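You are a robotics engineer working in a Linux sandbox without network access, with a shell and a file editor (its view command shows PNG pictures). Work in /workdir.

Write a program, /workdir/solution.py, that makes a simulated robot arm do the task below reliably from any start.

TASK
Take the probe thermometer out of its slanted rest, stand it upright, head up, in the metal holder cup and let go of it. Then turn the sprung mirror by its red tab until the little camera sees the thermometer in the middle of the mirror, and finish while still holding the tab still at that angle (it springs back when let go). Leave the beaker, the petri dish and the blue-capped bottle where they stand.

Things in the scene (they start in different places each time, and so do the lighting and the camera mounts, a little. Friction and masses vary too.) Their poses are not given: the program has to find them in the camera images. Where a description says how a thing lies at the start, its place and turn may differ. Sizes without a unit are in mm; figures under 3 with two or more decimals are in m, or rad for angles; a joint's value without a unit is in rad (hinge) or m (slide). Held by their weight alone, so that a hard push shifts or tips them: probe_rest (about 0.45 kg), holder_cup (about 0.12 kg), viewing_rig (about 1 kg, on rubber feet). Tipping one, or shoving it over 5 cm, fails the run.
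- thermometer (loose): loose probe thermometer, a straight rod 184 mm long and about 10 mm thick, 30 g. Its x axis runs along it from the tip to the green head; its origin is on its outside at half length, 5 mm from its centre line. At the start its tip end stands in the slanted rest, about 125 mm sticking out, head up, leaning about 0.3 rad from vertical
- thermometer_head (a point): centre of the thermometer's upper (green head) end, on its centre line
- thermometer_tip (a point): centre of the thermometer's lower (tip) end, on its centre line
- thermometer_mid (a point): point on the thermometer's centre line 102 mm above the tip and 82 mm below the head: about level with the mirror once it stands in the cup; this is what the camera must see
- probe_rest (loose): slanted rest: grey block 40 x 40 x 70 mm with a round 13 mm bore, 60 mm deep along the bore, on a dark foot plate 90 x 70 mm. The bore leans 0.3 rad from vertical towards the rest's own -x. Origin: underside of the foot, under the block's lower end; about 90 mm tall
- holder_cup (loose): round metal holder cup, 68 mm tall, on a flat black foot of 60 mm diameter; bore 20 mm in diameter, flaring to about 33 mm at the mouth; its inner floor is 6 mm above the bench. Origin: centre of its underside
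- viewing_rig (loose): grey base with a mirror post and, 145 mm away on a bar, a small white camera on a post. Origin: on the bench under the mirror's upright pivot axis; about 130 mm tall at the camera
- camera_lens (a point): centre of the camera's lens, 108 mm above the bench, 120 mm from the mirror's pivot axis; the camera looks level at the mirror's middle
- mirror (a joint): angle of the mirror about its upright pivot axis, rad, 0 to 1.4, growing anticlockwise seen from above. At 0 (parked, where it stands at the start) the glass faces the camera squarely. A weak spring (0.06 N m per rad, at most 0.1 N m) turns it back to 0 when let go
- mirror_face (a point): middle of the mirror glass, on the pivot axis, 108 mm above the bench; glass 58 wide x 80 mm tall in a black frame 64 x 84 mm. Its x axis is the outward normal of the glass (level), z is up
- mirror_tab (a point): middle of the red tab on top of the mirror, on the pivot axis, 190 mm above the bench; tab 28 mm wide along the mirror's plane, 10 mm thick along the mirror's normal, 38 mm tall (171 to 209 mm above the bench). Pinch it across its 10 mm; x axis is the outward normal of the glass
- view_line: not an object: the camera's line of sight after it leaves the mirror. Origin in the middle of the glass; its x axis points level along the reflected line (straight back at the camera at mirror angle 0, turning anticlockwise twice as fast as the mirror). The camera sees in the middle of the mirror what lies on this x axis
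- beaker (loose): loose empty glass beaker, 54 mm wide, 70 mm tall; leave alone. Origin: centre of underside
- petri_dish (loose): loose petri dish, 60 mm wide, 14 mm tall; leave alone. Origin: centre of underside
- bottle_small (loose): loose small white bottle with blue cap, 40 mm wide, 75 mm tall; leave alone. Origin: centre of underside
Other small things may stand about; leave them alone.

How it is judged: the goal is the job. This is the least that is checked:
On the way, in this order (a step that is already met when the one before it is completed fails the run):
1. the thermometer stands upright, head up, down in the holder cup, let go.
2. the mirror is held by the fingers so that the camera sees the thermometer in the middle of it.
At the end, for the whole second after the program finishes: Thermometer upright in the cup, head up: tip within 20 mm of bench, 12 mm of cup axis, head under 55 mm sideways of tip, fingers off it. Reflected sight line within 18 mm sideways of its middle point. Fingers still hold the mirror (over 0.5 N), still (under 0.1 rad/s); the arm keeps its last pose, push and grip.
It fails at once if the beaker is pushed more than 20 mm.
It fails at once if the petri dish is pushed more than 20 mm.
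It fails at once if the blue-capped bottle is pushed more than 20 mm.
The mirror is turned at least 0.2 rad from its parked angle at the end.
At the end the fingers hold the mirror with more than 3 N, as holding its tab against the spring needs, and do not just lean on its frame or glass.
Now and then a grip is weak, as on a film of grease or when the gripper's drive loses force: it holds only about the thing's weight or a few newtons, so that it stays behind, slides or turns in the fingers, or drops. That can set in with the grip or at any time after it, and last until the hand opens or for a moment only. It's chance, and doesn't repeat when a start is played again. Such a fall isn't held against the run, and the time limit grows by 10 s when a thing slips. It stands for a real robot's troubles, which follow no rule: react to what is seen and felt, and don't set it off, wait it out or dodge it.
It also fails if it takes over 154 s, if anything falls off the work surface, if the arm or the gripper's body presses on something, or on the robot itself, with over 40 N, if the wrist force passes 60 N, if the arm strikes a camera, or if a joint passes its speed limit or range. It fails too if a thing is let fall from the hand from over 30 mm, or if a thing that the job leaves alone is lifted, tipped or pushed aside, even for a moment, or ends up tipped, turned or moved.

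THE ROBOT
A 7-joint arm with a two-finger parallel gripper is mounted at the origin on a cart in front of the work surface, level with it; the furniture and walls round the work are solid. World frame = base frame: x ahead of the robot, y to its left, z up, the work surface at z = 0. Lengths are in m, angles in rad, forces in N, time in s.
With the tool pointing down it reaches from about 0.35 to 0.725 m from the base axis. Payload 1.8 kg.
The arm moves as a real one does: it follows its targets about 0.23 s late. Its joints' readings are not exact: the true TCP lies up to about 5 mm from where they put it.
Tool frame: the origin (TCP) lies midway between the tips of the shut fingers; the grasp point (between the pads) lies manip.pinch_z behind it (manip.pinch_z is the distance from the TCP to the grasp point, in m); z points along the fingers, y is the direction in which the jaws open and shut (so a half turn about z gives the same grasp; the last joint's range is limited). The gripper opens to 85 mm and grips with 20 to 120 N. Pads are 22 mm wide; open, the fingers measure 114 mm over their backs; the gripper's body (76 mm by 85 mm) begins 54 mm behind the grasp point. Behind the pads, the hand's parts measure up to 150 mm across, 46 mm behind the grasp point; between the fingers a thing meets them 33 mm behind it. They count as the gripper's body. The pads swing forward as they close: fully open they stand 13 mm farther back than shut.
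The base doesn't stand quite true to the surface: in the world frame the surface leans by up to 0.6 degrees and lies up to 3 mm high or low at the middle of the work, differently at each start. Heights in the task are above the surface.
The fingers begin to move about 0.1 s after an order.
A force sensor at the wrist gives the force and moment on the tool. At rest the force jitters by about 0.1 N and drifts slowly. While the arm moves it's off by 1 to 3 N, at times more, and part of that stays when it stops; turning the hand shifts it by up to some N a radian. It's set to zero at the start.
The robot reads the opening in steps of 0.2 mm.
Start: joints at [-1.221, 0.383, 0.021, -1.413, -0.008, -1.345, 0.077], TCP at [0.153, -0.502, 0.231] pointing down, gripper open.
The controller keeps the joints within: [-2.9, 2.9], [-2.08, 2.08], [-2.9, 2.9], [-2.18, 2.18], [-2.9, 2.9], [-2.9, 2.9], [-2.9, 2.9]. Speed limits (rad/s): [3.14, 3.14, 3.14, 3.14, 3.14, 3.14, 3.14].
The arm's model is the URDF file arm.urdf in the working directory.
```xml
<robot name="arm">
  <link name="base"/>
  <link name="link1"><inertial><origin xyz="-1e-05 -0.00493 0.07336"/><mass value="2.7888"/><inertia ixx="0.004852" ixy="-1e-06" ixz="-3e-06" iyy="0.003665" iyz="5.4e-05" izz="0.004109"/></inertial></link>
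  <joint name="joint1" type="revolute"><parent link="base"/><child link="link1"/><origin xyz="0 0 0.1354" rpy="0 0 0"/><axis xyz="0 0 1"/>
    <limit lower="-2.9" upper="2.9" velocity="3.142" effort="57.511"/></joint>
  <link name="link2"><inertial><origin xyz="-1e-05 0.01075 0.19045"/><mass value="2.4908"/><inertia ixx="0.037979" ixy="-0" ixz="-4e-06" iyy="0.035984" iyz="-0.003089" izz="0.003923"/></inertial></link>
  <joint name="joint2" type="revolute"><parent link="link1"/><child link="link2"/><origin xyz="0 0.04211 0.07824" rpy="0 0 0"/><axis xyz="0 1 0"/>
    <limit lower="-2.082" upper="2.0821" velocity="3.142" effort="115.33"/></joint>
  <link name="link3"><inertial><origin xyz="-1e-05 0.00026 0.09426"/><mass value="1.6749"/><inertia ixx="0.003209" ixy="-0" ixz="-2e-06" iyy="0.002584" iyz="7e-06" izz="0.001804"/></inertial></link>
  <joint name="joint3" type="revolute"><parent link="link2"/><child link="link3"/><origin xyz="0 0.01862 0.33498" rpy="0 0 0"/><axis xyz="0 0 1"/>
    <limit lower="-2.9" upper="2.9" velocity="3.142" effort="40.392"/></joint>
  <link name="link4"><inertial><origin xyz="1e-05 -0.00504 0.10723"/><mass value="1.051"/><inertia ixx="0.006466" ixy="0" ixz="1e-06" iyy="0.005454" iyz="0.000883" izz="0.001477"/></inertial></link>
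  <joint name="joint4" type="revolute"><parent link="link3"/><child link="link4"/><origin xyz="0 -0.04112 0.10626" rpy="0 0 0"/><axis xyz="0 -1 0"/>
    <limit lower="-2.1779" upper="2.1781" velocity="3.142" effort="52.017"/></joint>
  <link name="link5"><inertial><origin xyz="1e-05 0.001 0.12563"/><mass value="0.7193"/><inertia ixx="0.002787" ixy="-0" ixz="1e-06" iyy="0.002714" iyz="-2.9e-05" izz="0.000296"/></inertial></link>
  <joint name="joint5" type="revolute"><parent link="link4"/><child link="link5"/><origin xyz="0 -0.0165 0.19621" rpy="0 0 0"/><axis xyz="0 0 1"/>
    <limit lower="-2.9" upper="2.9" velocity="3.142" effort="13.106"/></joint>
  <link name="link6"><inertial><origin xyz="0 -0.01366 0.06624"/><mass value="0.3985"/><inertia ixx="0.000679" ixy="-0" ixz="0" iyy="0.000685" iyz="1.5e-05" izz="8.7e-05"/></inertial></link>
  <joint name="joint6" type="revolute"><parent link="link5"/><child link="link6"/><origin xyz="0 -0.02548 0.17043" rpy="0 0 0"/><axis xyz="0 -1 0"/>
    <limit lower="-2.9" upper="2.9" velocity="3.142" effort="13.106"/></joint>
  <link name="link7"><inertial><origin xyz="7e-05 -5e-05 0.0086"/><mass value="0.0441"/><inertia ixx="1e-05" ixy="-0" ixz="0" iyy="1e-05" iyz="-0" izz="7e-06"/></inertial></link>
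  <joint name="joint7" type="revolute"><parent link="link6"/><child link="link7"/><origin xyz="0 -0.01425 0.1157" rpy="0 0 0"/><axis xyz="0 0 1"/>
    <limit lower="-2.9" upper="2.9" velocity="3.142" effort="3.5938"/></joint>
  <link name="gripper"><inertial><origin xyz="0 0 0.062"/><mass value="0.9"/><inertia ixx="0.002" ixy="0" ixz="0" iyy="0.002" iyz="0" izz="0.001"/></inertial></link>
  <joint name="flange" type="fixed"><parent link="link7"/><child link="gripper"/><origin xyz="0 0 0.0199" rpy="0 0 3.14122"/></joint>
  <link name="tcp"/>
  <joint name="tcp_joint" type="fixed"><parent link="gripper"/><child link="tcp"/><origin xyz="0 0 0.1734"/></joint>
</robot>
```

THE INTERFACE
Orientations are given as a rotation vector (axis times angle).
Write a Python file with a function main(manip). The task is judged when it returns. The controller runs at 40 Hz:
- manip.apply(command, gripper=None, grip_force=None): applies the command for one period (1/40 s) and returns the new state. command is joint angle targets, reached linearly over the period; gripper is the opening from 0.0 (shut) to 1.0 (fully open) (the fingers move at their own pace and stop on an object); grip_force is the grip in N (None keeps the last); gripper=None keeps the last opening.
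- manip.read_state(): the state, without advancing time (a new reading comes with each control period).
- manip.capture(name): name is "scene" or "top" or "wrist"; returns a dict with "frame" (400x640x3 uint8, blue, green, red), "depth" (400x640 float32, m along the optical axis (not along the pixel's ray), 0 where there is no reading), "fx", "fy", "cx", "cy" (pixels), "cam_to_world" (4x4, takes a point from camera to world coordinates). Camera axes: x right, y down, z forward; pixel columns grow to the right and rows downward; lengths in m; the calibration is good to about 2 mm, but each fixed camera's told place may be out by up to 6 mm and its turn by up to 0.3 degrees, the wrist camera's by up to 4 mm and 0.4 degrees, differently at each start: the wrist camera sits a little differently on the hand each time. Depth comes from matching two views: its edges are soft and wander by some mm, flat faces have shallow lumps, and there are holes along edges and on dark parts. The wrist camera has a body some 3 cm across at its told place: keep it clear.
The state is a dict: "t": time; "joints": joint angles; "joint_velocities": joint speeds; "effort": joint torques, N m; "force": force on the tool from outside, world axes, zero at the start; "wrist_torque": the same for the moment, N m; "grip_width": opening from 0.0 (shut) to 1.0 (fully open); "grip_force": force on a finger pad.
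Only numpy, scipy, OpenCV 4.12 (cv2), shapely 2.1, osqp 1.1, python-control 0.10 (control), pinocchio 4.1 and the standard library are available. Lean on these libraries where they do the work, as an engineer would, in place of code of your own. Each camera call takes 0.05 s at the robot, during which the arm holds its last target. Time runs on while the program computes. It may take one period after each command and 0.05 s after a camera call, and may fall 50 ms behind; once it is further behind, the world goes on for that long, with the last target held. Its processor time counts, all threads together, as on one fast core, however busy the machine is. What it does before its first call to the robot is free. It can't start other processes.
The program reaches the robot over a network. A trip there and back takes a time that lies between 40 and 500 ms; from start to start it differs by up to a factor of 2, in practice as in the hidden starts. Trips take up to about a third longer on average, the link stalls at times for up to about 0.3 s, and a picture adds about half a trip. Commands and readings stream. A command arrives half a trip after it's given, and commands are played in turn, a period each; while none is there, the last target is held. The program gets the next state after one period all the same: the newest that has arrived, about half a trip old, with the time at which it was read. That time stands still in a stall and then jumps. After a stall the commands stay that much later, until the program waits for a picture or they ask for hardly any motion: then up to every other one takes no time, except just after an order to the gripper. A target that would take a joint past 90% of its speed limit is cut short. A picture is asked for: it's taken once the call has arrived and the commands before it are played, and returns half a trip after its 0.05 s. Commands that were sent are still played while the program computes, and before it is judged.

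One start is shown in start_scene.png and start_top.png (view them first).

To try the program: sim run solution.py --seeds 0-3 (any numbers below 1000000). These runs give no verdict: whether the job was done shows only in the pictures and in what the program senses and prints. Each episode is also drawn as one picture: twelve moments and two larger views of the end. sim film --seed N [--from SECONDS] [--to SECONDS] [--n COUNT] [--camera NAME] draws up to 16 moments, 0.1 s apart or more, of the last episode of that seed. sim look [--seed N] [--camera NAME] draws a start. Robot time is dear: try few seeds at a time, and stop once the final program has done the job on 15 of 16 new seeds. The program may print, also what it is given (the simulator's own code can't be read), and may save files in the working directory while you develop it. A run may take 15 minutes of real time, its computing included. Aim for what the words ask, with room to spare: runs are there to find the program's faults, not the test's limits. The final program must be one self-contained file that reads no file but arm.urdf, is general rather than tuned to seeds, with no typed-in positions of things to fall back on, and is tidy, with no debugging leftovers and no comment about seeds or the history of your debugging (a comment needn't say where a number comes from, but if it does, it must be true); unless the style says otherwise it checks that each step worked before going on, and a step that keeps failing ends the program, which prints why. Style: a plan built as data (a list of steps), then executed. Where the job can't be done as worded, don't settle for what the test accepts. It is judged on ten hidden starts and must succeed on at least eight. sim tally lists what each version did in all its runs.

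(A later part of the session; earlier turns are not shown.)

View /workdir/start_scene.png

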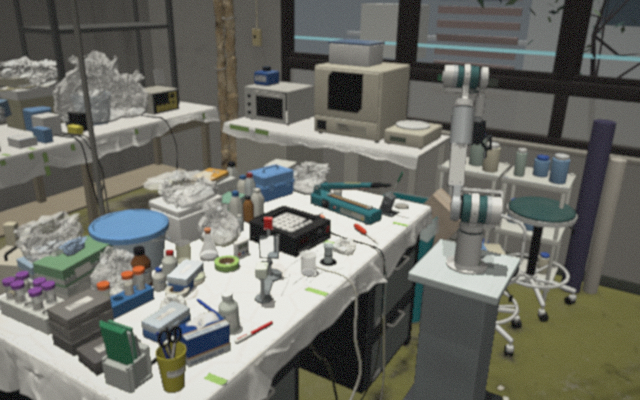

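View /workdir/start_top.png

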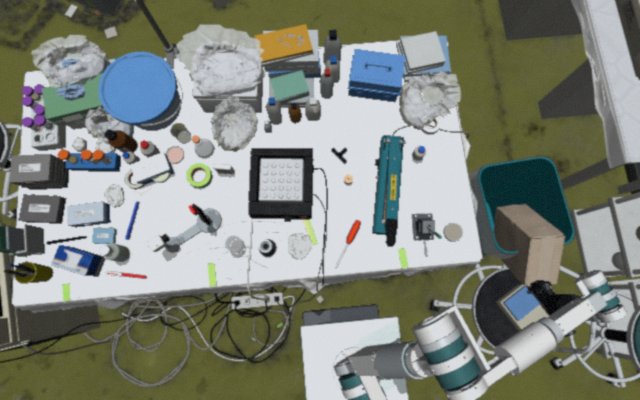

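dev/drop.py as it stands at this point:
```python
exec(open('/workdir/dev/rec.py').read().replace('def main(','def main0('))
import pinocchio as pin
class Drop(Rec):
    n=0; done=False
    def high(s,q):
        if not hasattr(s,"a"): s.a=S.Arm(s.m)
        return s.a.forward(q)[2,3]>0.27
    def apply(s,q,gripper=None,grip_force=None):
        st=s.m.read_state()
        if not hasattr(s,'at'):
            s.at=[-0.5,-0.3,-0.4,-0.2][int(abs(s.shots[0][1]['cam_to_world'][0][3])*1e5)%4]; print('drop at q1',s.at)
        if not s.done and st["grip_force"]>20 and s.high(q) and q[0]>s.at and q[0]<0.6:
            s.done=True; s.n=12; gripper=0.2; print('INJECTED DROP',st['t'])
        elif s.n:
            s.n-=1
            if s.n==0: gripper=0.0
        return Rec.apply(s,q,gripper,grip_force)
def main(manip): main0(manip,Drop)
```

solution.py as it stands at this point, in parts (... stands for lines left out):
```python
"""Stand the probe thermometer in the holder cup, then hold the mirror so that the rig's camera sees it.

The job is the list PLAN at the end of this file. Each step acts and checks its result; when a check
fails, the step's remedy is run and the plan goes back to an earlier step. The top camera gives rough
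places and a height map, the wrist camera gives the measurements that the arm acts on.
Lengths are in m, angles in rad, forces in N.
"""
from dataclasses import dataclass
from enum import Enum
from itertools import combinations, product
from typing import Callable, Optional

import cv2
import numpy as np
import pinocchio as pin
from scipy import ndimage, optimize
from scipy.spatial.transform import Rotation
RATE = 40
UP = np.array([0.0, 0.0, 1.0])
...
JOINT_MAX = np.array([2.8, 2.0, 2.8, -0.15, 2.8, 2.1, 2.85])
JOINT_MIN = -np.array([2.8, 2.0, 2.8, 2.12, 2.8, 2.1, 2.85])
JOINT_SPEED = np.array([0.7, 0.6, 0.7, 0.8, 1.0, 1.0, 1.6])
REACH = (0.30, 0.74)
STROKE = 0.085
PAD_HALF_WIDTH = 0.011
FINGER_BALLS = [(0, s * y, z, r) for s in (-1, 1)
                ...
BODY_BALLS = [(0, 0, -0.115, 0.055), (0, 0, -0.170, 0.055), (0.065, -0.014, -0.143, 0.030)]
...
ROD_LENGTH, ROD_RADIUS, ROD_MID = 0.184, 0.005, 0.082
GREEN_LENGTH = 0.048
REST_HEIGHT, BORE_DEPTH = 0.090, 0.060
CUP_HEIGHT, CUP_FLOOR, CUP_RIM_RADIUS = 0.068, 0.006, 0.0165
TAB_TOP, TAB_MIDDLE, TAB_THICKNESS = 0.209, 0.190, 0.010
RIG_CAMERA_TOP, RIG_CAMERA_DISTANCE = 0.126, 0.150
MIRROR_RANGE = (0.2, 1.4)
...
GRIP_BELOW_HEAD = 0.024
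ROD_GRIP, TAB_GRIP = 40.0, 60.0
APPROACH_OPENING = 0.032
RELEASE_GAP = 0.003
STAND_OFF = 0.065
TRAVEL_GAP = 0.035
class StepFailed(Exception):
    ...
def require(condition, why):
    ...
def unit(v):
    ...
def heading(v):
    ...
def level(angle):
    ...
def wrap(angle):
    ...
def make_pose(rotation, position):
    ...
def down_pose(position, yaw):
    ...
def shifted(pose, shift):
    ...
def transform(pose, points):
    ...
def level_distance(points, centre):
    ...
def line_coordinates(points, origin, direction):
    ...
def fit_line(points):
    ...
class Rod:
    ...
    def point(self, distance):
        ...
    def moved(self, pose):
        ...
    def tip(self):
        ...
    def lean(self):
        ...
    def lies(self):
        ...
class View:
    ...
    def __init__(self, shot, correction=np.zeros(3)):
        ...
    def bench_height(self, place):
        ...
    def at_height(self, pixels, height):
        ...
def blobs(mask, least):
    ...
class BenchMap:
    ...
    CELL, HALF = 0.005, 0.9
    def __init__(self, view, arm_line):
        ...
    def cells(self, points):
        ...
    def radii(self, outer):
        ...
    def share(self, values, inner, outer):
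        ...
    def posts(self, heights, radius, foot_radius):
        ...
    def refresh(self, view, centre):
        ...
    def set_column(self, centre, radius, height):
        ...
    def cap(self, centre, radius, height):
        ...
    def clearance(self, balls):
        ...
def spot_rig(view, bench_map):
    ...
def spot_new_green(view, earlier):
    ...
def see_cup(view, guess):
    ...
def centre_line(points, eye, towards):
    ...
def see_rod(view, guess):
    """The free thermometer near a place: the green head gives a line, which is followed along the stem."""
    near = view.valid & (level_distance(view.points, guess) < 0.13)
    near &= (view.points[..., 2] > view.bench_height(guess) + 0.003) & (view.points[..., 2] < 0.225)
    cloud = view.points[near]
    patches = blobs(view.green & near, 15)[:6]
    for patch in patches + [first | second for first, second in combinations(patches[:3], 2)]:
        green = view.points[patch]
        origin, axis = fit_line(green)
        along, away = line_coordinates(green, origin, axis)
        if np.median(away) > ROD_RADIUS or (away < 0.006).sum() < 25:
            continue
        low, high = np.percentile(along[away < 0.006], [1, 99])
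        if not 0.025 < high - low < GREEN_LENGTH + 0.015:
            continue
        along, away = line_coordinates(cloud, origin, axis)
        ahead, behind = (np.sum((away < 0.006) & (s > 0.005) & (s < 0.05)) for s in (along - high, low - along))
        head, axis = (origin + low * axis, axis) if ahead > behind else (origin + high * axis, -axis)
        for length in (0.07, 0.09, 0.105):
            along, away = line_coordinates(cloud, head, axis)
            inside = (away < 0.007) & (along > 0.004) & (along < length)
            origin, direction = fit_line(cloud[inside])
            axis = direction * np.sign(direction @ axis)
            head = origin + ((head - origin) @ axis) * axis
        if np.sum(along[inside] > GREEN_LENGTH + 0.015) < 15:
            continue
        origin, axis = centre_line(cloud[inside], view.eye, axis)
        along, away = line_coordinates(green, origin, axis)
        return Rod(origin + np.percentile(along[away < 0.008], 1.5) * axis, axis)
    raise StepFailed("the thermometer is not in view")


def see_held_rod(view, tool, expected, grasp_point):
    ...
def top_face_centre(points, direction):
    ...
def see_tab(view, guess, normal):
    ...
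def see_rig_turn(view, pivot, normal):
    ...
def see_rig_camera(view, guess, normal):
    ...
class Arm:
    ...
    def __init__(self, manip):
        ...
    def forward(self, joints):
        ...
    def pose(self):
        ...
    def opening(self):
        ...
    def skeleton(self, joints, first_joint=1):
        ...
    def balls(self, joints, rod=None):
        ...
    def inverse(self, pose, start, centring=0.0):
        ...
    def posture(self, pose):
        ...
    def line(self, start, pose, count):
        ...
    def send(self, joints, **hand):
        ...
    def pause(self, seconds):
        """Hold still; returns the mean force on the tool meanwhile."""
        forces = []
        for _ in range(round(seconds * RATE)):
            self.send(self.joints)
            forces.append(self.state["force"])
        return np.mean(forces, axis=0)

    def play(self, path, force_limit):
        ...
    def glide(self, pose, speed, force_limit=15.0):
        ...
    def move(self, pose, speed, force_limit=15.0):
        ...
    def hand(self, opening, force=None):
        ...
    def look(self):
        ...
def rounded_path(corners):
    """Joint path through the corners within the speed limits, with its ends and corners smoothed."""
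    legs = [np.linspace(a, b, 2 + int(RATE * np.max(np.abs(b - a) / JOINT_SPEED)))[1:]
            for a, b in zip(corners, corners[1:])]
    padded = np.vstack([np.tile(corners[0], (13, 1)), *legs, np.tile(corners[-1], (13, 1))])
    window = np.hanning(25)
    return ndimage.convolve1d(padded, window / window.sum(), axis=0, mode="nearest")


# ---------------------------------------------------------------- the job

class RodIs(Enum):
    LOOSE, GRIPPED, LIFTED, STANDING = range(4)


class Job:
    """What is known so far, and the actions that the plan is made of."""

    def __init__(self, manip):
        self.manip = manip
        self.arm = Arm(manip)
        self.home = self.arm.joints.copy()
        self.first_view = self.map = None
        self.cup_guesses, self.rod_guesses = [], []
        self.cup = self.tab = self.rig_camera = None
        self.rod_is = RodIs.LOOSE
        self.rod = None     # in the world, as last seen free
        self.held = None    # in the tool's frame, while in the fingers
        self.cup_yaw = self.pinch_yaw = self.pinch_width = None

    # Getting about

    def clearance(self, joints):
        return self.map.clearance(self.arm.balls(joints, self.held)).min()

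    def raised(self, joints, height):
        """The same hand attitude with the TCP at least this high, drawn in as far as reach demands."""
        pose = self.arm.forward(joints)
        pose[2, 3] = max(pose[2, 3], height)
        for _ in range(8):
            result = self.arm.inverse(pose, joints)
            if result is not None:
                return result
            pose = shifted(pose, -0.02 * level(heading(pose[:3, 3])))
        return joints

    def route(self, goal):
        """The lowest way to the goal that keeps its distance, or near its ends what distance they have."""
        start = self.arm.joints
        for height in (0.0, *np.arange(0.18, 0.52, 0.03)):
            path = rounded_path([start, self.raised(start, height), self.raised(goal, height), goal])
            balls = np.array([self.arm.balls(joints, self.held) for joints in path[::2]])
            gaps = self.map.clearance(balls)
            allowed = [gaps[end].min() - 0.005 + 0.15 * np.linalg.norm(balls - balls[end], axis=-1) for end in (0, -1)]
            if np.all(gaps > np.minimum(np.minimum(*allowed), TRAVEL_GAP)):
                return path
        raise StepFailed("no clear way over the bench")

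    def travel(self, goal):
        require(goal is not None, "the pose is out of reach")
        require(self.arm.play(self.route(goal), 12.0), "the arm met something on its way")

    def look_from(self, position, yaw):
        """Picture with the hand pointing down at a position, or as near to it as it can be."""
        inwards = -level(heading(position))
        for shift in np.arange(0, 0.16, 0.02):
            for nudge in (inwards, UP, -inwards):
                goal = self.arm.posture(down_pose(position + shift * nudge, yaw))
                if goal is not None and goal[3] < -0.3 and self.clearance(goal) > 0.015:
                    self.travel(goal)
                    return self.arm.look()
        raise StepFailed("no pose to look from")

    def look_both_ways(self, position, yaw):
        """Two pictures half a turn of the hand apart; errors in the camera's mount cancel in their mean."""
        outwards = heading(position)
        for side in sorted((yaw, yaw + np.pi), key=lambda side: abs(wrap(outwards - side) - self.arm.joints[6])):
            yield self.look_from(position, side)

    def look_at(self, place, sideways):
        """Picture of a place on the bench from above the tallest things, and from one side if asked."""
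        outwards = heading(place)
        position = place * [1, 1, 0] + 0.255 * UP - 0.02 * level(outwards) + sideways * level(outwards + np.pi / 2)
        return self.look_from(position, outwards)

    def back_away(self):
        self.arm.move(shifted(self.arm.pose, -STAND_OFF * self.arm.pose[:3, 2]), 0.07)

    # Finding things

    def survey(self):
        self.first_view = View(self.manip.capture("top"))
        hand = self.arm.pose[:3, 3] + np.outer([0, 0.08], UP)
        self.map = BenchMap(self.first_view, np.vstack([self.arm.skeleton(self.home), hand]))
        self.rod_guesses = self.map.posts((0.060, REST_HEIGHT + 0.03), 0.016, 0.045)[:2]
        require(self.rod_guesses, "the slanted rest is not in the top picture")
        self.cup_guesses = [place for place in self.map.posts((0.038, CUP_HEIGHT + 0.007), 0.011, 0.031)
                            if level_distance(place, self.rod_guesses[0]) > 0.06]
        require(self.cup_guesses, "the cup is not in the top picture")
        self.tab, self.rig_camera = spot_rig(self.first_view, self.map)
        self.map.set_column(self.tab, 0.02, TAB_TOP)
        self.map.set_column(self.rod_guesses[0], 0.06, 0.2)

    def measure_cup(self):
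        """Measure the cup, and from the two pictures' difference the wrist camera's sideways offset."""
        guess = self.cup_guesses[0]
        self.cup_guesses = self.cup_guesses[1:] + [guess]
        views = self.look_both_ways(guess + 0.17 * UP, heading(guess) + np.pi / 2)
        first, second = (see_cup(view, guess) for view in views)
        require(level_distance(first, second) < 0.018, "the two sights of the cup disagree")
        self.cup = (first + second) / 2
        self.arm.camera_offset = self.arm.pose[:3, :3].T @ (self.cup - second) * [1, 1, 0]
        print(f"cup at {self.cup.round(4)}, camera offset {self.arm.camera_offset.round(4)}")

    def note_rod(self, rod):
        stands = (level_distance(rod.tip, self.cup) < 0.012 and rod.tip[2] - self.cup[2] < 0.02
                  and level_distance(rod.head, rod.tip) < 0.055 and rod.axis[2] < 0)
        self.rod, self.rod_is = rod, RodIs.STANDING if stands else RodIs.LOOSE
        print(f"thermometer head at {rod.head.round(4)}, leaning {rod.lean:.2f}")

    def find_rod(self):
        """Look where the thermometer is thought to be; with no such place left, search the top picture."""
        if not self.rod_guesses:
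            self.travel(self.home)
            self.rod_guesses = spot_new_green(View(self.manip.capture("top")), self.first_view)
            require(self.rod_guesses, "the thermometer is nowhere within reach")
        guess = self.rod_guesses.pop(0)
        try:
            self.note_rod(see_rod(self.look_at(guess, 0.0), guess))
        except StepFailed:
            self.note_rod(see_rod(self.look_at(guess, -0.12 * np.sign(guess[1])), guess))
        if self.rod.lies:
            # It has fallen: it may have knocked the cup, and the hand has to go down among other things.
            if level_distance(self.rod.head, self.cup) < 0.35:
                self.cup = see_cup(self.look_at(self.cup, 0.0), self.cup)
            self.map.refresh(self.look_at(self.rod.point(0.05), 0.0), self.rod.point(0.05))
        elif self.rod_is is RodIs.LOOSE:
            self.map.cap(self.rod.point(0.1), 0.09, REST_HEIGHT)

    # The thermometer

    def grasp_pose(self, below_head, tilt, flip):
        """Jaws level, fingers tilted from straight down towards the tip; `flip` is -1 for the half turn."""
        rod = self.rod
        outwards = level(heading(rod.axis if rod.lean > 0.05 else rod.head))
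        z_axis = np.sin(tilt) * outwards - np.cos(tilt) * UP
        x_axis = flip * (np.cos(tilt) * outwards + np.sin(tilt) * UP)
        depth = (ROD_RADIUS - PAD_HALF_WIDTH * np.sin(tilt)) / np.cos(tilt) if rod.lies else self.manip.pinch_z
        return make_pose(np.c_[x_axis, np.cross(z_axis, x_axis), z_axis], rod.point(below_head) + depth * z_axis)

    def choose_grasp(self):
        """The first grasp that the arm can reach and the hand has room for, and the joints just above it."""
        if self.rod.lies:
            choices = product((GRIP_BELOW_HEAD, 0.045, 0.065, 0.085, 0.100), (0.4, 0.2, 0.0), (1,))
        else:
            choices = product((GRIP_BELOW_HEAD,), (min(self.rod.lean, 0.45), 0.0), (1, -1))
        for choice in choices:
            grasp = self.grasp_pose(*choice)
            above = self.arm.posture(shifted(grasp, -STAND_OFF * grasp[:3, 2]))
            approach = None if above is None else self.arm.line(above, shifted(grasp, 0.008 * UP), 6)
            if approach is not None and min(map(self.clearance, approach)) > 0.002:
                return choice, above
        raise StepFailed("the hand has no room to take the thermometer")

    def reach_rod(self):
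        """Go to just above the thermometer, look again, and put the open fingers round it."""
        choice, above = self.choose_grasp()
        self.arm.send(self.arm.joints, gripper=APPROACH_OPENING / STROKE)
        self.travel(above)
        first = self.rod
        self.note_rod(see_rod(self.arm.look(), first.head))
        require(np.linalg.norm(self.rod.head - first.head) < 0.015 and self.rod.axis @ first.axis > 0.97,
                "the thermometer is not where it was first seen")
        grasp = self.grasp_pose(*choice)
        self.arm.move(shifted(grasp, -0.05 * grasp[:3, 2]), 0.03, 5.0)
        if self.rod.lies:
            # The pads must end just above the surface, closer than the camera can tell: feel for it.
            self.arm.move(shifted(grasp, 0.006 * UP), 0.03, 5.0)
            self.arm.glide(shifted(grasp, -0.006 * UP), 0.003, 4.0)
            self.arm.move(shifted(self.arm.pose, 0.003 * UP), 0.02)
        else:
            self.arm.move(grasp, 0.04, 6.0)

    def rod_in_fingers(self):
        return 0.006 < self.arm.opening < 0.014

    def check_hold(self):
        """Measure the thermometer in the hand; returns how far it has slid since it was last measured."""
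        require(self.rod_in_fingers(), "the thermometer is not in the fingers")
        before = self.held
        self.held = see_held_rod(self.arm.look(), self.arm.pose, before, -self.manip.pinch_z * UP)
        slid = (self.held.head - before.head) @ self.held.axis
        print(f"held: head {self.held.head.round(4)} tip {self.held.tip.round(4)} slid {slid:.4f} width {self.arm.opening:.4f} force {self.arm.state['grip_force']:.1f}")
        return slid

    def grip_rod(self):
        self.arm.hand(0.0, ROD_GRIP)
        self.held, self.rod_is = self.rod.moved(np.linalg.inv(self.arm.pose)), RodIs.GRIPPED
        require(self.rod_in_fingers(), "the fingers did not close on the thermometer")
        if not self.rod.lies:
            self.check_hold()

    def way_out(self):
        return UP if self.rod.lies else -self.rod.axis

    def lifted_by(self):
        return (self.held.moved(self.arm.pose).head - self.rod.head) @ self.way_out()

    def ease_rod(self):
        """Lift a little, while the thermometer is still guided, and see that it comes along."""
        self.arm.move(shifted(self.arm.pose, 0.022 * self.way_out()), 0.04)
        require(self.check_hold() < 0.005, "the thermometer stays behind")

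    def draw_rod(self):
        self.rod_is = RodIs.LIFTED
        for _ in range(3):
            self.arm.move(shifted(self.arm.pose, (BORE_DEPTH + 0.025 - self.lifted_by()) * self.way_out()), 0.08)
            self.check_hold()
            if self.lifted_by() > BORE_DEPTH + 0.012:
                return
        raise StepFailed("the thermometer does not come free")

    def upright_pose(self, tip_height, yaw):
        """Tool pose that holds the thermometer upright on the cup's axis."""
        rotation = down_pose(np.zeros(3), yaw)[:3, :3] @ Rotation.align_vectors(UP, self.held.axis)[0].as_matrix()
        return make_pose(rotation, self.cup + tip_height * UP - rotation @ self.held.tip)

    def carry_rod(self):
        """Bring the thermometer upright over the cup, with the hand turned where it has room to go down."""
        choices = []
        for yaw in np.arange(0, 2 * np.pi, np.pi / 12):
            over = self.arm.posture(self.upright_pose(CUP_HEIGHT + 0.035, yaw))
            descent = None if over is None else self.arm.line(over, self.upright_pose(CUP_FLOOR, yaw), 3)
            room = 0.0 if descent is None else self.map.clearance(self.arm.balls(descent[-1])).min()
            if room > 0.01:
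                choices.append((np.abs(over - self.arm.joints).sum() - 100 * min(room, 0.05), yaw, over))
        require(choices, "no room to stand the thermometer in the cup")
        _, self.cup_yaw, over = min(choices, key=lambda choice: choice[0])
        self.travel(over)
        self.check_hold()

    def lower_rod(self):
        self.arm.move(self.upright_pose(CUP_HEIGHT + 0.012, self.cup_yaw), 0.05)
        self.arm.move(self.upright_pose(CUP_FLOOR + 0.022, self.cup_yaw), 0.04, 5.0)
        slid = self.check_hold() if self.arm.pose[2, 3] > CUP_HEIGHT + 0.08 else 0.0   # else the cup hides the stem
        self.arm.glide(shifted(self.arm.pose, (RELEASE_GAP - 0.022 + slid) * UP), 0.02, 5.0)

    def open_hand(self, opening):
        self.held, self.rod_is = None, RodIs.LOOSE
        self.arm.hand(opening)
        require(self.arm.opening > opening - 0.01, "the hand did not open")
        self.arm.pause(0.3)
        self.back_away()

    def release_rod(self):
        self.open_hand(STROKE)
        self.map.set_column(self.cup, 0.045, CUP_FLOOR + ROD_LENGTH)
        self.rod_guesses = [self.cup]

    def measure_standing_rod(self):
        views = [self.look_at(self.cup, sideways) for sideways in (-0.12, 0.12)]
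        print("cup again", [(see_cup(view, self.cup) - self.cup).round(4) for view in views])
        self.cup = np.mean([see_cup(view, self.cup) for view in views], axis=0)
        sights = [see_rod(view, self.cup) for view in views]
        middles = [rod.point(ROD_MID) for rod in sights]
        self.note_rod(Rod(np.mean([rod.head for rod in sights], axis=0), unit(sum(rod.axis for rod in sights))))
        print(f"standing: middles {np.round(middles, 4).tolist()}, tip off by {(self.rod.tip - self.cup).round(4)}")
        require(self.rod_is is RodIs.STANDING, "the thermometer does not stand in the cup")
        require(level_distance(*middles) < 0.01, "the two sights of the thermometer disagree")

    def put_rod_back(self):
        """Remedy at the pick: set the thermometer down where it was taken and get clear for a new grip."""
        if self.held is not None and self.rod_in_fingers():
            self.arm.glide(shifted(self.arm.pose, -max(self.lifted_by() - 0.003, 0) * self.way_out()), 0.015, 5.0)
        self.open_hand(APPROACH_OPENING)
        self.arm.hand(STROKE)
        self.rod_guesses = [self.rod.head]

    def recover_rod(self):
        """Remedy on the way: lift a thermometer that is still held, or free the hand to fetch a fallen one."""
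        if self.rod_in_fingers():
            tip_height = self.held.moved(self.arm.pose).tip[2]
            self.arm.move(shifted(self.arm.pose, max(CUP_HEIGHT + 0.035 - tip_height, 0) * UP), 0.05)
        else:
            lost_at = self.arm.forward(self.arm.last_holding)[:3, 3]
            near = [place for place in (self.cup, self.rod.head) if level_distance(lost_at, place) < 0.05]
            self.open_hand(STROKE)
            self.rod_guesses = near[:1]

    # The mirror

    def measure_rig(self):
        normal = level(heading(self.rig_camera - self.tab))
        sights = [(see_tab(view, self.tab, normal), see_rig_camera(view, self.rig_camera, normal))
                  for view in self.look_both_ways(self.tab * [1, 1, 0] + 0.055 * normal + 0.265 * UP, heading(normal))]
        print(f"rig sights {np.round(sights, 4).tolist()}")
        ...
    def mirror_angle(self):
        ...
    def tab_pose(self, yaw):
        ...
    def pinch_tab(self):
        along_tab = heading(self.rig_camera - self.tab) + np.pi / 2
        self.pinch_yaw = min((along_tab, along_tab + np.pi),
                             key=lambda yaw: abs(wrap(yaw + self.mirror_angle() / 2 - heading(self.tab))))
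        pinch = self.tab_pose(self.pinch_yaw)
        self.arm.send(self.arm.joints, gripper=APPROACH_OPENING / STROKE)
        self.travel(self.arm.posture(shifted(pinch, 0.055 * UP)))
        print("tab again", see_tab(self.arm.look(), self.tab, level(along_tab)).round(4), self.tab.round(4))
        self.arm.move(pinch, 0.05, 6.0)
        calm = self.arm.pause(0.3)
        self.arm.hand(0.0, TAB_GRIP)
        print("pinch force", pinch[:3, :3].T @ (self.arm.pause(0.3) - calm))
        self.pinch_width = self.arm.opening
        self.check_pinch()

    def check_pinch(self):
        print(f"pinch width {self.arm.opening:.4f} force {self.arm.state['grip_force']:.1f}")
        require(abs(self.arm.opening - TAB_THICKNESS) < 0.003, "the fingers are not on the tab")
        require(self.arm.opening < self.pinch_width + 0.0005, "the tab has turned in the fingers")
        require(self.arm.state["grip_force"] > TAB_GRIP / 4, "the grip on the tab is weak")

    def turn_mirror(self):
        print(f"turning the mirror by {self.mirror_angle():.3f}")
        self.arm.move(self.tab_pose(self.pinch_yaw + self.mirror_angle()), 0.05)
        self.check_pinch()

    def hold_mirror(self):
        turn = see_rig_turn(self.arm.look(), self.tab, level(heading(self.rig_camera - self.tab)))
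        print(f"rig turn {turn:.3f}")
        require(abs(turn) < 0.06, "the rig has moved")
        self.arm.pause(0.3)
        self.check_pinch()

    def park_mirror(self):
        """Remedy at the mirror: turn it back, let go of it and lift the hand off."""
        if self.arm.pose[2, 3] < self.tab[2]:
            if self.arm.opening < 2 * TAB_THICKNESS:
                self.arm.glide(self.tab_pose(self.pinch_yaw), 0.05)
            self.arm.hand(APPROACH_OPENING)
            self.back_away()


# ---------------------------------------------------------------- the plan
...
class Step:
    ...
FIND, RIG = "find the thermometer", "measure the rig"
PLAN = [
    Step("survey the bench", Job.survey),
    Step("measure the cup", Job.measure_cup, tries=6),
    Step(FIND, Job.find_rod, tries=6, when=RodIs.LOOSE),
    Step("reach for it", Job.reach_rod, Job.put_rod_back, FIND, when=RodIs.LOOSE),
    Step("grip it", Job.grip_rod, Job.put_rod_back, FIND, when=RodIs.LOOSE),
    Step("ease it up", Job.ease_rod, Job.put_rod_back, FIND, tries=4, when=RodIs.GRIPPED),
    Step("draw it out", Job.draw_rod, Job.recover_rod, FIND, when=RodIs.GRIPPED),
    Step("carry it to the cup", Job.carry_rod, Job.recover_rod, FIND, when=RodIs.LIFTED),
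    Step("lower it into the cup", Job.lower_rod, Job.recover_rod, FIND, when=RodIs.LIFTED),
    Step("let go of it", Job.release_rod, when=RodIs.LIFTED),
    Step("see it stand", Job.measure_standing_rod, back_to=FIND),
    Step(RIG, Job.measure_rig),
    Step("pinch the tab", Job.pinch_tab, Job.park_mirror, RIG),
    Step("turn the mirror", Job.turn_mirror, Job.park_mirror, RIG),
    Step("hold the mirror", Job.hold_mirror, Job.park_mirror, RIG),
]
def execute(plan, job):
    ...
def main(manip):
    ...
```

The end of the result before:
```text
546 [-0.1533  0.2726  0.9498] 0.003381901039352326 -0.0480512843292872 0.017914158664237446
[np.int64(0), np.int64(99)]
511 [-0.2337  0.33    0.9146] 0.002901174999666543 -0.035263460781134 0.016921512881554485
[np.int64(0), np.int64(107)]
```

```bash
cd /workdir; python3 - <<'E'
exec(open('dev/ed.py').read())
import re
rep("GREEN_LENGTH + 0.015:\n            continue\n        along, away = line_coordinates(cloud","GREEN_LENGTH + 0.035:\n            continue\n        along, away = line_coordinates(cloud")
rep("0.016, 0.045)[:2]","0.016, 0.045)[:2] * 2")
rep('''        self.arm.move(shifted(self.arm.pose, -STAND_OFF * self.arm.pose[:3, 2]), 0.07)
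''','''        """Draw the hand back along the fingers, as far as the stand-off or the arm's reach."""
        for distance in np.linspace(STAND_OFF, 0, 6):
            back = shifted(self.arm.pose, -distance * self.arm.pose[:3, 2])
            if self.arm.line(self.arm.joints, back, 4) is not None:
                return self.arm.move(back, 0.07)
''')
s2=[l for l in s.split('\n') if not re.match(r'\s+print\((f?"(held|cup again|standing|rig sights|tab again|pinch width|rig turn))',l)]
s='\n'.join(s2)
rep('''print(f"cup at {self.cup.round(4)}, camera offset {self.arm.camera_offset.round(4)}")''','''print(f"         cup at {self.cup.round(3)}")''')
rep('''print(f"thermometer head at {rod.head.round(4)}, leaning {rod.lean:.2f}")''','''print(f"         thermometer head at {rod.head.round(3)}, leaning {rod.lean:.2f} rad")''')
rep('''        slid = (self.held.head - before.head) @ self.held.axis
        return slid
''','''        return (self.held.head - before.head) @ self.held.axis

    def check_grip_force(self, ordered):
        require(self.arm.state["grip_force"] > ordered / 4, "the grip is weak")
''')
rep('''        if not self.rod.lies:
            self.check_hold()
''','''        if not self.rod.lies:
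            self.check_hold()
        self.check_grip_force(ROD_GRIP)
''')
rep('''"the thermometer stays behind")
''','''"the thermometer stays behind")
        self.check_grip_force(ROD_GRIP)
''')
rep('''        require(self.arm.state["grip_force"] > TAB_GRIP / 4, "the grip on the tab is weak")
''','''        self.check_grip_force(TAB_GRIP)
''')
rep('''        self.cup = np.mean([see_cup(view, self.cup) for view in views], axis=0)
''','''        with suppress(StepFailed):      # the thermometer may hide the rim; then the cup's earlier place holds
            self.cup = np.mean([see_cup(view, self.cup) for view in views], axis=0)
''')
rep("from dataclasses","from contextlib import suppress\nfrom dataclasses")
rep('''        self.open_hand(STROKE)
        self.map.set_column(self.cup, 0.045, CUP_FLOOR + ROD_LENGTH)
        self.rod_guesses = [self.cup]
''','''        self.open_hand(STROKE)
        self.map.set_column(self.cup, 0.045, CUP_FLOOR + ROD_LENGTH)
        self.rod_guesses = [self.cup] * 2
''')
between("            lost_at = ","    # The mirror\n",'''            lost_at = self.arm.forward(self.arm.last_holding)[:3, 3]
            if level_distance(lost_at, self.cup) < 0.05:
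                self.release_rod()
            else:
                self.open_hand(STROKE)
                self.rod_guesses = [self.rod.head] if level_distance(lost_at, self.rod.head) < 0.05 else []

''')
rep('''        if self.rod.lies:
            # It has fallen''','''        if self.rod_is is RodIs.STANDING:
            return
        self.map.cap(self.cup, 0.046, CUP_HEIGHT)
        if self.rod.lies:
            # It has fallen''')
rep("        elif self.rod_is is RodIs.LOOSE:\n","        else:\n")
rep('''        calm = self.arm.pause(0.3)
        self.arm.hand(0.0, TAB_GRIP)
        print("pinch force", pinch[:3, :3].T @ (self.arm.pause(0.3) - calm))
''','''        self.arm.pause(0.3)
        self.arm.hand(0.0, TAB_GRIP)
        self.arm.pause(0.3)
''')
rep('''        self.arm.move(pinch, 0.05, 6.0)
''','''        seen = see_tab(self.arm.look(), self.tab, level(along_tab))
        require(level_distance(seen, self.tab) < 0.004, "the tab is not under the fingers")
        self.arm.move(pinch, 0.05, 6.0)
''')
rep('''        """Hold still; returns the mean force on the tool meanwhile."""
        forces = []
        for _ in range(round(seconds * RATE)):
            self.send(self.joints)
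            forces.append(self.state["force"])
        return np.mean(forces, axis=0)
''','''        for _ in range(round(seconds * RATE)):
            self.send(self.joints)
''')
rep('''        print(f"turning the mirror by {self.mirror_angle():.3f}")
''','')
between("    def hold_mirror","    def park_mirror",'''    def hold_mirror(self):
        """With the pads flat on the tab, the mirror is aimed if the hand has arrived and the rig has stayed."""
        parked = level(heading(self.rig_camera - self.tab))
        if self.arm.pose[:3, 0] @ parked > 0:       # else the hand hides the rig's bar
            require(abs(see_rig_turn(self.arm.look(), self.tab, parked)) < 0.06, "the rig has moved")
        self.arm.pause(0.3)
        turned = wrap(heading(self.arm.forward(np.array(self.arm.state["joints"]))[:3, 0]) - self.pinch_yaw)
        require(abs(turned - self.mirror_angle()) < 0.01, "the hand has not reached the mirror's angle")
        self.check_pinch()
        print(f"         mirror held at {turned:.3f} rad with {self.arm.state['grip_force']:.0f} N")

''')
rep('''            self.arm.hand(APPROACH_OPENING)
            self.back_away()''','''            self.arm.hand(STROKE / 2)
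            self.back_away()''')
rep('''                self.arm.glide(self.tab_pose(self.pinch_yaw), 0.05)
            self.arm.hand(STROKE / 2)
            self.back_away()
''','''                self.arm.glide(self.tab_pose(self.pinch_yaw), 0.05)
            self.arm.hand(STROKE / 2)
            self.back_away()
        self.arm.hand(STROKE)
''')
save()
E
cat > dev/weak.py <<'E'
exec(open('/workdir/dev/rec.py').read().replace('def main(','def main0('))
class Weak(Rec):
    # fakes one weak pad-force reading at the tab (until the hand opens), and lets the rod go inside the cup
    t0=None; on=False; done=False; n=0; dropped=False
    def apply(s,q,gripper=None,grip_force=None):
        if not hasattr(s,'a'): s.a=S.Arm(s.m)
        p=s.a.forward(q)[:3,3]; st=s.m.read_state()
        if not s.dropped and st['grip_force']>20 and p[1]>0.1 and p[2]<0.185: s.dropped=True; s.n=12; gripper=.2; print('INJECTED drop in cup')
        elif s.n:
            s.n-=1
            if s.n==0: gripper=0.
        st=dict(Rec.apply(s,q,gripper,grip_force))
        if st['grip_force']>50 and s.t0 is None: s.t0=st['t']
        if s.t0 and not s.done and st['t']>s.t0+2.5: s.on=s.done=True; print('INJECTED weak tab')
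        if s.on and gripper: s.on=False
        if s.on: st['grip_force']=1.4
        return st
def main(manip): main0(manip,Weak)
E
sim run dev/weak.py --seeds 1 | cut -c1-160; sed -n '/^class Job/,$p' solution.py
```

```text
seed 1: ran (94.06 s, 0.57 s of it while the program computed)
  peaks (forces smoothed over 0.04 s; joint_speed as a share of its limit): {'wrist_N': 9.46, 'joint_speed': 0.52}
  printed:
      0.0 s  survey the bench
      0.0 s  measure the cup
             cup at [0.421 0.188 0.005]
      8.5 s  find the thermometer
             thermometer head at [ 0.579 -0.278  0.2  ], leaning 0.36 rad
     11.8 s  reach for it
             thermometer head at [ 0.578 -0.278  0.201], leaning 0.36 rad
     18.3 s  grip it
     19.3 s  ease it up
     21.2 s  draw it out
     23.3 s  carry it to the cup
     27.2 s  lower it into the cup
    INJECTED drop in cup
    'lower it into the cup' failed: the hand met something on its way
     33.8 s  carry it to the cup
     35.0 s  lower it into the cup
     40.5 s  let go of it
     43.4 s  see it stand
             thermometer head at [0.387 0.198 0.189], leaning 0.22 rad
     48.2 s  measure the rig
     55.3 s  pinch the tab
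     62.1 s  turn the mirror
    INJECTED weak tab
    'turn the mirror' failed: the grip is weak
     74.0 s  measure the rig
     80.3 s  pinch the tab
     87.1 s  turn the mirror
     91.5 s  hold the mirror
             mirror held at 0.969 rad with 61 N
    Done: the thermometer stands in the cup and the mirror is held on it.
    data/r218250.pkl end 92.4333
seed 1 drawn, picture: /workdir/pics/film_31_1.png
1 run
class Job:
    """What is known so far, and the actions that the plan is made of."""

    def __init__(self, manip):
        self.manip = manip
        self.arm = Arm(manip)
        self.home = self.arm.joints.copy()
        self.first_view = self.map = None
        self.cup_guesses, self.rod_guesses = [], []
        self.cup = self.tab = self.rig_camera = None
        self.rod_is = RodIs.LOOSE
        self.rod = None     # in the world, as last seen free
        self.held = None    # in the tool's frame, while in the fingers
        self.cup_yaw = self.pinch_yaw = self.pinch_width = None

    # Getting about

    def clearance(self, joints):
        return self.map.clearance(self.arm.balls(joints, self.held)).min()

    def raised(self, joints, height):
        """The same hand attitude with the TCP at least this high, drawn in as far as reach demands."""
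        pose = self.arm.forward(joints)
        pose[2, 3] = max(pose[2, 3], height)
        for _ in range(8):
            result = self.arm.inverse(pose, joints)
            if result is not None:
                return result
            pose = shifted(pose, -0.02 * level(heading(pose[:3, 3])))
        return joints

    def route(self, goal):
        """The lowest way to the goal that keeps its distance, or near its ends what distance they have."""
        start = self.arm.joints
        for height in (0.0, *np.arange(0.18, 0.52, 0.03)):
            path = rounded_path([start, self.raised(start, height), self.raised(goal, height), goal])
            balls = np.array([self.arm.balls(joints, self.held) for joints in path[::2]])
            gaps = self.map.clearance(balls)
            allowed = [gaps[end].min() - 0.005 + 0.15 * np.linalg.norm(balls - balls[end], axis=-1) for end in (0, -1)]
            if np.all(gaps > np.minimum(np.minimum(*allowed), TRAVEL_GAP)):
                return path
        raise StepFailed("no clear way over the bench")

    def travel(self, goal):
        require(goal is not None, "the pose is out of reach")
        require(self.arm.play(self.route(goal), 12.0), "the arm met something on its way")

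    def look_from(self, position, yaw):
        """Picture with the hand pointing down at a position, or as near to it as it can be."""
        inwards = -level(heading(position))
        for shift in np.arange(0, 0.16, 0.02):
            for nudge in (inwards, UP, -inwards):
                goal = self.arm.posture(down_pose(position + shift * nudge, yaw))
                if goal is not None and goal[3] < -0.3 and self.clearance(goal) > 0.015:
                    self.travel(goal)
                    return self.arm.look()
        raise StepFailed("no pose to look from")

    def look_both_ways(self, position, yaw):
        """Two pictures half a turn of the hand apart; errors in the camera's mount cancel in their mean."""
        outwards = heading(position)
        for side in sorted((yaw, yaw + np.pi), key=lambda side: abs(wrap(outwards - side) - self.arm.joints[6])):
            yield self.look_from(position, side)

    def look_at(self, place, sideways):
        """Picture of a place on the bench from above the tallest things, and from one side if asked."""
        outwards = heading(place)
        position = place * [1, 1, 0] + 0.255 * UP - 0.02 * level(outwards) + sideways * level(outwards + np.pi / 2)
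        return self.look_from(position, outwards)

    def back_away(self):
        """Draw the hand back along the fingers, as far as the stand-off or the arm's reach."""
        for distance in np.linspace(STAND_OFF, 0, 6):
            back = shifted(self.arm.pose, -distance * self.arm.pose[:3, 2])
            if self.arm.line(self.arm.joints, back, 4) is not None:
                return self.arm.move(back, 0.07)

    # Finding things

    def survey(self):
        self.first_view = View(self.manip.capture("top"))
        hand = self.arm.pose[:3, 3] + np.outer([0, 0.08], UP)
        self.map = BenchMap(self.first_view, np.vstack([self.arm.skeleton(self.home), hand]))
        self.rod_guesses = self.map.posts((0.060, REST_HEIGHT + 0.03), 0.016, 0.045)[:2] * 2
        require(self.rod_guesses, "the slanted rest is not in the top picture")
        self.cup_guesses = [place for place in self.map.posts((0.038, CUP_HEIGHT + 0.007), 0.011, 0.031)
                            if level_distance(place, self.rod_guesses[0]) > 0.06]
        require(self.cup_guesses, "the cup is not in the top picture")
        self.tab, self.rig_camera = spot_rig(self.first_view, self.map)
        self.map.set_column(self.tab, 0.02, TAB_TOP)
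        self.map.set_column(self.rod_guesses[0], 0.06, 0.2)

    def measure_cup(self):
        """Measure the cup, and from the two pictures' difference the wrist camera's sideways offset."""
        guess = self.cup_guesses[0]
        self.cup_guesses = self.cup_guesses[1:] + [guess]
        views = self.look_both_ways(guess + 0.17 * UP, heading(guess) + np.pi / 2)
        first, second = (see_cup(view, guess) for view in views)
        require(level_distance(first, second) < 0.018, "the two sights of the cup disagree")
        self.cup = (first + second) / 2
        self.arm.camera_offset = self.arm.pose[:3, :3].T @ (self.cup - second) * [1, 1, 0]
        print(f"         cup at {self.cup.round(3)}")

    def note_rod(self, rod):
        stands = (level_distance(rod.tip, self.cup) < 0.012 and rod.tip[2] - self.cup[2] < 0.02
                  and level_distance(rod.head, rod.tip) < 0.055 and rod.axis[2] < 0)
        self.rod, self.rod_is = rod, RodIs.STANDING if stands else RodIs.LOOSE
        print(f"         thermometer head at {rod.head.round(3)}, leaning {rod.lean:.2f} rad")

    def find_rod(self):
        """Look where the thermometer is thought to be; with no such place left, search the top picture."""
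        if not self.rod_guesses:
            self.travel(self.home)
            self.rod_guesses = spot_new_green(View(self.manip.capture("top")), self.first_view)
            require(self.rod_guesses, "the thermometer is nowhere within reach")
        guess = self.rod_guesses.pop(0)
        try:
            self.note_rod(see_rod(self.look_at(guess, 0.0), guess))
        except StepFailed:
            self.note_rod(see_rod(self.look_at(guess, -0.12 * np.sign(guess[1])), guess))
        if self.rod_is is RodIs.STANDING:
            return
        self.map.cap(self.cup, 0.046, CUP_HEIGHT)
        if self.rod.lies:
            # It has fallen: it may have knocked the cup, and the hand has to go down among other things.
            if level_distance(self.rod.head, self.cup) < 0.35:
                self.cup = see_cup(self.look_at(self.cup, 0.0), self.cup)
            self.map.refresh(self.look_at(self.rod.point(0.05), 0.0), self.rod.point(0.05))
        else:
            self.map.cap(self.rod.point(0.1), 0.09, REST_HEIGHT)

    # The thermometer

    def grasp_pose(self, below_head, tilt, flip):
        """Jaws level, fingers tilted from straight down towards the tip; `flip` is -1 for the half turn."""
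        rod = self.rod
        outwards = level(heading(rod.axis if rod.lean > 0.05 else rod.head))
        z_axis = np.sin(tilt) * outwards - np.cos(tilt) * UP
        x_axis = flip * (np.cos(tilt) * outwards + np.sin(tilt) * UP)
        depth = (ROD_RADIUS - PAD_HALF_WIDTH * np.sin(tilt)) / np.cos(tilt) if rod.lies else self.manip.pinch_z
        return make_pose(np.c_[x_axis, np.cross(z_axis, x_axis), z_axis], rod.point(below_head) + depth * z_axis)

    def choose_grasp(self):
        """The first grasp that the arm can reach and the hand has room for, and the joints just above it."""
        if self.rod.lies:
            choices = product((GRIP_BELOW_HEAD, 0.045, 0.065, 0.085, 0.100), (0.4, 0.2, 0.0), (1,))
        else:
            choices = product((GRIP_BELOW_HEAD,), (min(self.rod.lean, 0.45), 0.0), (1, -1))
        for choice in choices:
            grasp = self.grasp_pose(*choice)
            above = self.arm.posture(shifted(grasp, -STAND_OFF * grasp[:3, 2]))
            approach = None if above is None else self.arm.line(above, shifted(grasp, 0.008 * UP), 6)
            if approach is not None and min(map(self.clearance, approach)) > 0.002:
                return choice, above
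        raise StepFailed("the hand has no room to take the thermometer")

    def reach_rod(self):
        """Go to just above the thermometer, look again, and put the open fingers round it."""
        choice, above = self.choose_grasp()
        self.arm.send(self.arm.joints, gripper=APPROACH_OPENING / STROKE)
        self.travel(above)
        first = self.rod
        self.note_rod(see_rod(self.arm.look(), first.head))
        require(np.linalg.norm(self.rod.head - first.head) < 0.015 and self.rod.axis @ first.axis > 0.97,
                "the thermometer is not where it was first seen")
        grasp = self.grasp_pose(*choice)
        self.arm.move(shifted(grasp, -0.05 * grasp[:3, 2]), 0.03, 5.0)
        if self.rod.lies:
            # The pads must end just above the surface, closer than the camera can tell: feel for it.
            self.arm.move(shifted(grasp, 0.006 * UP), 0.03, 5.0)
            self.arm.glide(shifted(grasp, -0.006 * UP), 0.003, 4.0)
            self.arm.move(shifted(self.arm.pose, 0.003 * UP), 0.02)
        else:
            self.arm.move(grasp, 0.04, 6.0)

    def rod_in_fingers(self):
        return 0.006 < self.arm.opening < 0.014

    def check_hold(self):
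        """Measure the thermometer in the hand; returns how far it has slid since it was last measured."""
        require(self.rod_in_fingers(), "the thermometer is not in the fingers")
        before = self.held
        self.held = see_held_rod(self.arm.look(), self.arm.pose, before, -self.manip.pinch_z * UP)
        return (self.held.head - before.head) @ self.held.axis

    def check_grip_force(self, ordered):
        require(self.arm.state["grip_force"] > ordered / 4, "the grip is weak")

    def grip_rod(self):
        self.arm.hand(0.0, ROD_GRIP)
        self.held, self.rod_is = self.rod.moved(np.linalg.inv(self.arm.pose)), RodIs.GRIPPED
        require(self.rod_in_fingers(), "the fingers did not close on the thermometer")
        if not self.rod.lies:
            self.check_hold()
        self.check_grip_force(ROD_GRIP)

    def way_out(self):
        return UP if self.rod.lies else -self.rod.axis

    def lifted_by(self):
        return (self.held.moved(self.arm.pose).head - self.rod.head) @ self.way_out()

    def ease_rod(self):
        """Lift a little, while the thermometer is still guided, and see that it comes along."""
        self.arm.move(shifted(self.arm.pose, 0.022 * self.way_out()), 0.04)
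        require(self.check_hold() < 0.005, "the thermometer stays behind")
        self.check_grip_force(ROD_GRIP)

    def draw_rod(self):
        self.rod_is = RodIs.LIFTED
        for _ in range(3):
            self.arm.move(shifted(self.arm.pose, (BORE_DEPTH + 0.025 - self.lifted_by()) * self.way_out()), 0.08)
            self.check_hold()
            if self.lifted_by() > BORE_DEPTH + 0.012:
                return
        raise StepFailed("the thermometer does not come free")

    def upright_pose(self, tip_height, yaw):
        """Tool pose that holds the thermometer upright on the cup's axis."""
        rotation = down_pose(np.zeros(3), yaw)[:3, :3] @ Rotation.align_vectors(UP, self.held.axis)[0].as_matrix()
        return make_pose(rotation, self.cup + tip_height * UP - rotation @ self.held.tip)

    def carry_rod(self):
        """Bring the thermometer upright over the cup, with the hand turned where it has room to go down."""
        choices = []
        for yaw in np.arange(0, 2 * np.pi, np.pi / 12):
            over = self.arm.posture(self.upright_pose(CUP_HEIGHT + 0.035, yaw))
            descent = None if over is None else self.arm.line(over, self.upright_pose(CUP_FLOOR, yaw), 3)
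            room = 0.0 if descent is None else self.map.clearance(self.arm.balls(descent[-1])).min()
            if room > 0.01:
                choices.append((np.abs(over - self.arm.joints).sum() - 100 * min(room, 0.05), yaw, over))
        require(choices, "no room to stand the thermometer in the cup")
        _, self.cup_yaw, over = min(choices, key=lambda choice: choice[0])
        self.travel(over)
        self.check_hold()

    def lower_rod(self):
        self.arm.move(self.upright_pose(CUP_HEIGHT + 0.012, self.cup_yaw), 0.05)
        self.arm.move(self.upright_pose(CUP_FLOOR + 0.022, self.cup_yaw), 0.04, 5.0)
        slid = self.check_hold() if self.arm.pose[2, 3] > CUP_HEIGHT + 0.08 else 0.0   # else the cup hides the stem
        self.arm.glide(shifted(self.arm.pose, (RELEASE_GAP - 0.022 + slid) * UP), 0.02, 5.0)

    def open_hand(self, opening):
        self.held, self.rod_is = None, RodIs.LOOSE
        self.arm.hand(opening)
        require(self.arm.opening > opening - 0.01, "the hand did not open")
        self.arm.pause(0.3)
        self.back_away()

    def release_rod(self):
        self.open_hand(STROKE)
        self.map.set_column(self.cup, 0.045, CUP_FLOOR + ROD_LENGTH)
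        self.rod_guesses = [self.cup] * 2

    def measure_standing_rod(self):
        views = [self.look_at(self.cup, sideways) for sideways in (-0.12, 0.12)]
        with suppress(StepFailed):      # the thermometer may hide the rim; then the cup's earlier place holds
            self.cup = np.mean([see_cup(view, self.cup) for view in views], axis=0)
        sights = [see_rod(view, self.cup) for view in views]
        middles = [rod.point(ROD_MID) for rod in sights]
        self.note_rod(Rod(np.mean([rod.head for rod in sights], axis=0), unit(sum(rod.axis for rod in sights))))
        require(self.rod_is is RodIs.STANDING, "the thermometer does not stand in the cup")
        require(level_distance(*middles) < 0.01, "the two sights of the thermometer disagree")

    def put_rod_back(self):
        """Remedy at the pick: set the thermometer down where it was taken and get clear for a new grip."""
        if self.held is not None and self.rod_in_fingers():
            self.arm.glide(shifted(self.arm.pose, -max(self.lifted_by() - 0.003, 0) * self.way_out()), 0.015, 5.0)
        self.open_hand(APPROACH_OPENING)
        self.arm.hand(STROKE)
        self.rod_guesses = [self.rod.head]

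    def recover_rod(self):
        """Remedy on the way: lift a thermometer that is still held, or free the hand to fetch a fallen one."""
        if self.rod_in_fingers():
            tip_height = self.held.moved(self.arm.pose).tip[2]
            self.arm.move(shifted(self.arm.pose, max(CUP_HEIGHT + 0.035 - tip_height, 0) * UP), 0.05)
        else:
            lost_at = self.arm.forward(self.arm.last_holding)[:3, 3]
            if level_distance(lost_at, self.cup) < 0.05:
                self.release_rod()
            else:
                self.open_hand(STROKE)
                self.rod_guesses = [self.rod.head] if level_distance(lost_at, self.rod.head) < 0.05 else []

    # The mirror

    def measure_rig(self):
        normal = level(heading(self.rig_camera - self.tab))
        sights = [(see_tab(view, self.tab, normal), see_rig_camera(view, self.rig_camera, normal))
                  for view in self.look_both_ways(self.tab * [1, 1, 0] + 0.055 * normal + 0.265 * UP, heading(normal))]
        require(np.linalg.norm(np.subtract(*sights), axis=1).max() < 0.01, "the two sights of the rig disagree")
        tab, camera = np.mean(sights, axis=0)
        require(abs(level_distance(tab, camera) - RIG_CAMERA_DISTANCE) < 0.02, "that is not the rig's shape")
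        self.tab, self.rig_camera = tab, camera
        require(MIRROR_RANGE[0] < self.mirror_angle() < MIRROR_RANGE[1], "the mirror cannot show the cup")

    def mirror_angle(self):
        """Turn from parked at which the mirror's normal halves the angle between camera and thermometer."""
        to_camera, to_rod = self.rig_camera - self.tab, self.rod.point(ROD_MID) - self.tab
        return (heading(to_rod) - heading(to_camera)) % (2 * np.pi) / 2

    def tab_pose(self, yaw):
        return down_pose(self.tab - (TAB_TOP - TAB_MIDDLE - 0.002 + self.manip.pinch_z) * UP, yaw)

    def pinch_tab(self):
        along_tab = heading(self.rig_camera - self.tab) + np.pi / 2
        self.pinch_yaw = min((along_tab, along_tab + np.pi),
                             key=lambda yaw: abs(wrap(yaw + self.mirror_angle() / 2 - heading(self.tab))))
        pinch = self.tab_pose(self.pinch_yaw)
        self.arm.send(self.arm.joints, gripper=APPROACH_OPENING / STROKE)
        self.travel(self.arm.posture(shifted(pinch, 0.055 * UP)))
        seen = see_tab(self.arm.look(), self.tab, level(along_tab))
        require(level_distance(seen, self.tab) < 0.004, "the tab is not under the fingers")
        self.arm.move(pinch, 0.05, 6.0)
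        self.arm.pause(0.3)
        self.arm.hand(0.0, TAB_GRIP)
        self.arm.pause(0.3)
        self.pinch_width = self.arm.opening
        self.check_pinch()

    def check_pinch(self):
        require(abs(self.arm.opening - TAB_THICKNESS) < 0.003, "the fingers are not on the tab")
        require(self.arm.opening < self.pinch_width + 0.0005, "the tab has turned in the fingers")
        self.check_grip_force(TAB_GRIP)

    def turn_mirror(self):
        self.arm.move(self.tab_pose(self.pinch_yaw + self.mirror_angle()), 0.05)
        self.check_pinch()

    def hold_mirror(self):
        """With the pads flat on the tab, the mirror is aimed if the hand has arrived and the rig has stayed."""
        parked = level(heading(self.rig_camera - self.tab))
        if self.arm.pose[:3, 0] @ parked > 0:       # else the hand hides the rig's bar
            require(abs(see_rig_turn(self.arm.look(), self.tab, parked)) < 0.06, "the rig has moved")
        self.arm.pause(0.3)
        turned = wrap(heading(self.arm.forward(np.array(self.arm.state["joints"]))[:3, 0]) - self.pinch_yaw)
        require(abs(turned - self.mirror_angle()) < 0.01, "the hand has not reached the mirror's angle")
        self.check_pinch()
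        print(f"         mirror held at {turned:.3f} rad with {self.arm.state['grip_force']:.0f} N")

    def park_mirror(self):
        """Remedy at the mirror: turn it back, let go of it and lift the hand off."""
        if self.arm.pose[2, 3] < self.tab[2]:
            if self.arm.opening < 2 * TAB_THICKNESS:
                self.arm.glide(self.tab_pose(self.pinch_yaw), 0.05)
            self.arm.hand(STROKE / 2)
            self.back_away()
        self.arm.hand(STROKE)


# ---------------------------------------------------------------- the plan

@dataclass(frozen=True)
class Step:
    name: str
    action: Callable                    # raises StepFailed if its check fails
    remedy: Optional[Callable] = None   # run after a failure
    back_to: Optional[str] = None       # where to go on after a failure; None repeats the step
    tries: int = 3
    when: Optional[RodIs] = None        # skipped unless the thermometer is in this state


FIND, RIG = "find the thermometer", "measure the rig"
PLAN = [
    Step("survey the bench", Job.survey),
    Step("measure the cup", Job.measure_cup, tries=6),
    Step(FIND, Job.find_rod, tries=6, when=RodIs.LOOSE),
    Step("reach for it", Job.reach_rod, Job.put_rod_back, FIND, when=RodIs.LOOSE),
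    Step("grip it", Job.grip_rod, Job.put_rod_back, FIND, when=RodIs.LOOSE),
    Step("ease it up", Job.ease_rod, Job.put_rod_back, FIND, tries=4, when=RodIs.GRIPPED),
    Step("draw it out", Job.draw_rod, Job.recover_rod, FIND, when=RodIs.GRIPPED),
    Step("carry it to the cup", Job.carry_rod, Job.recover_rod, FIND, when=RodIs.LIFTED),
    Step("lower it into the cup", Job.lower_rod, Job.recover_rod, FIND, when=RodIs.LIFTED),
    Step("let go of it", Job.release_rod, when=RodIs.LIFTED),
    Step("see it stand", Job.measure_standing_rod, back_to=FIND),
    Step(RIG, Job.measure_rig),
    Step("pinch the tab", Job.pinch_tab, Job.park_mirror, RIG),
    Step("turn the mirror", Job.turn_mirror, Job.park_mirror, RIG),
    Step("hold the mirror", Job.hold_mirror, Job.park_mirror, RIG),
]


def execute(plan, job):
    names = [step.name for step in plan]
    failures = dict.fromkeys(names, 0)
    index = 0
    while index < len(plan):
        step = plan[index]
        try:
            if step.when in (None, job.rod_is):
                print(f"{job.arm.state['t']:5.1f} s  {step.name}")
                step.action(job)
            index += 1
        except StepFailed as why:
            failures[step.name] += 1
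            print(f"'{step.name}' failed: {why}")
            require(failures[step.name] < step.tries, f"'{step.name}' keeps failing: {why}")
            if step.remedy:
                step.remedy(job)
            index = names.index(step.back_to or step.name)


def main(manip):
    try:
        execute(PLAN, Job(manip))
        print("Done: the thermometer stands in the cup and the mirror is held on it.")
    except StepFailed as why:
        print(f"Giving up: {why}")
```

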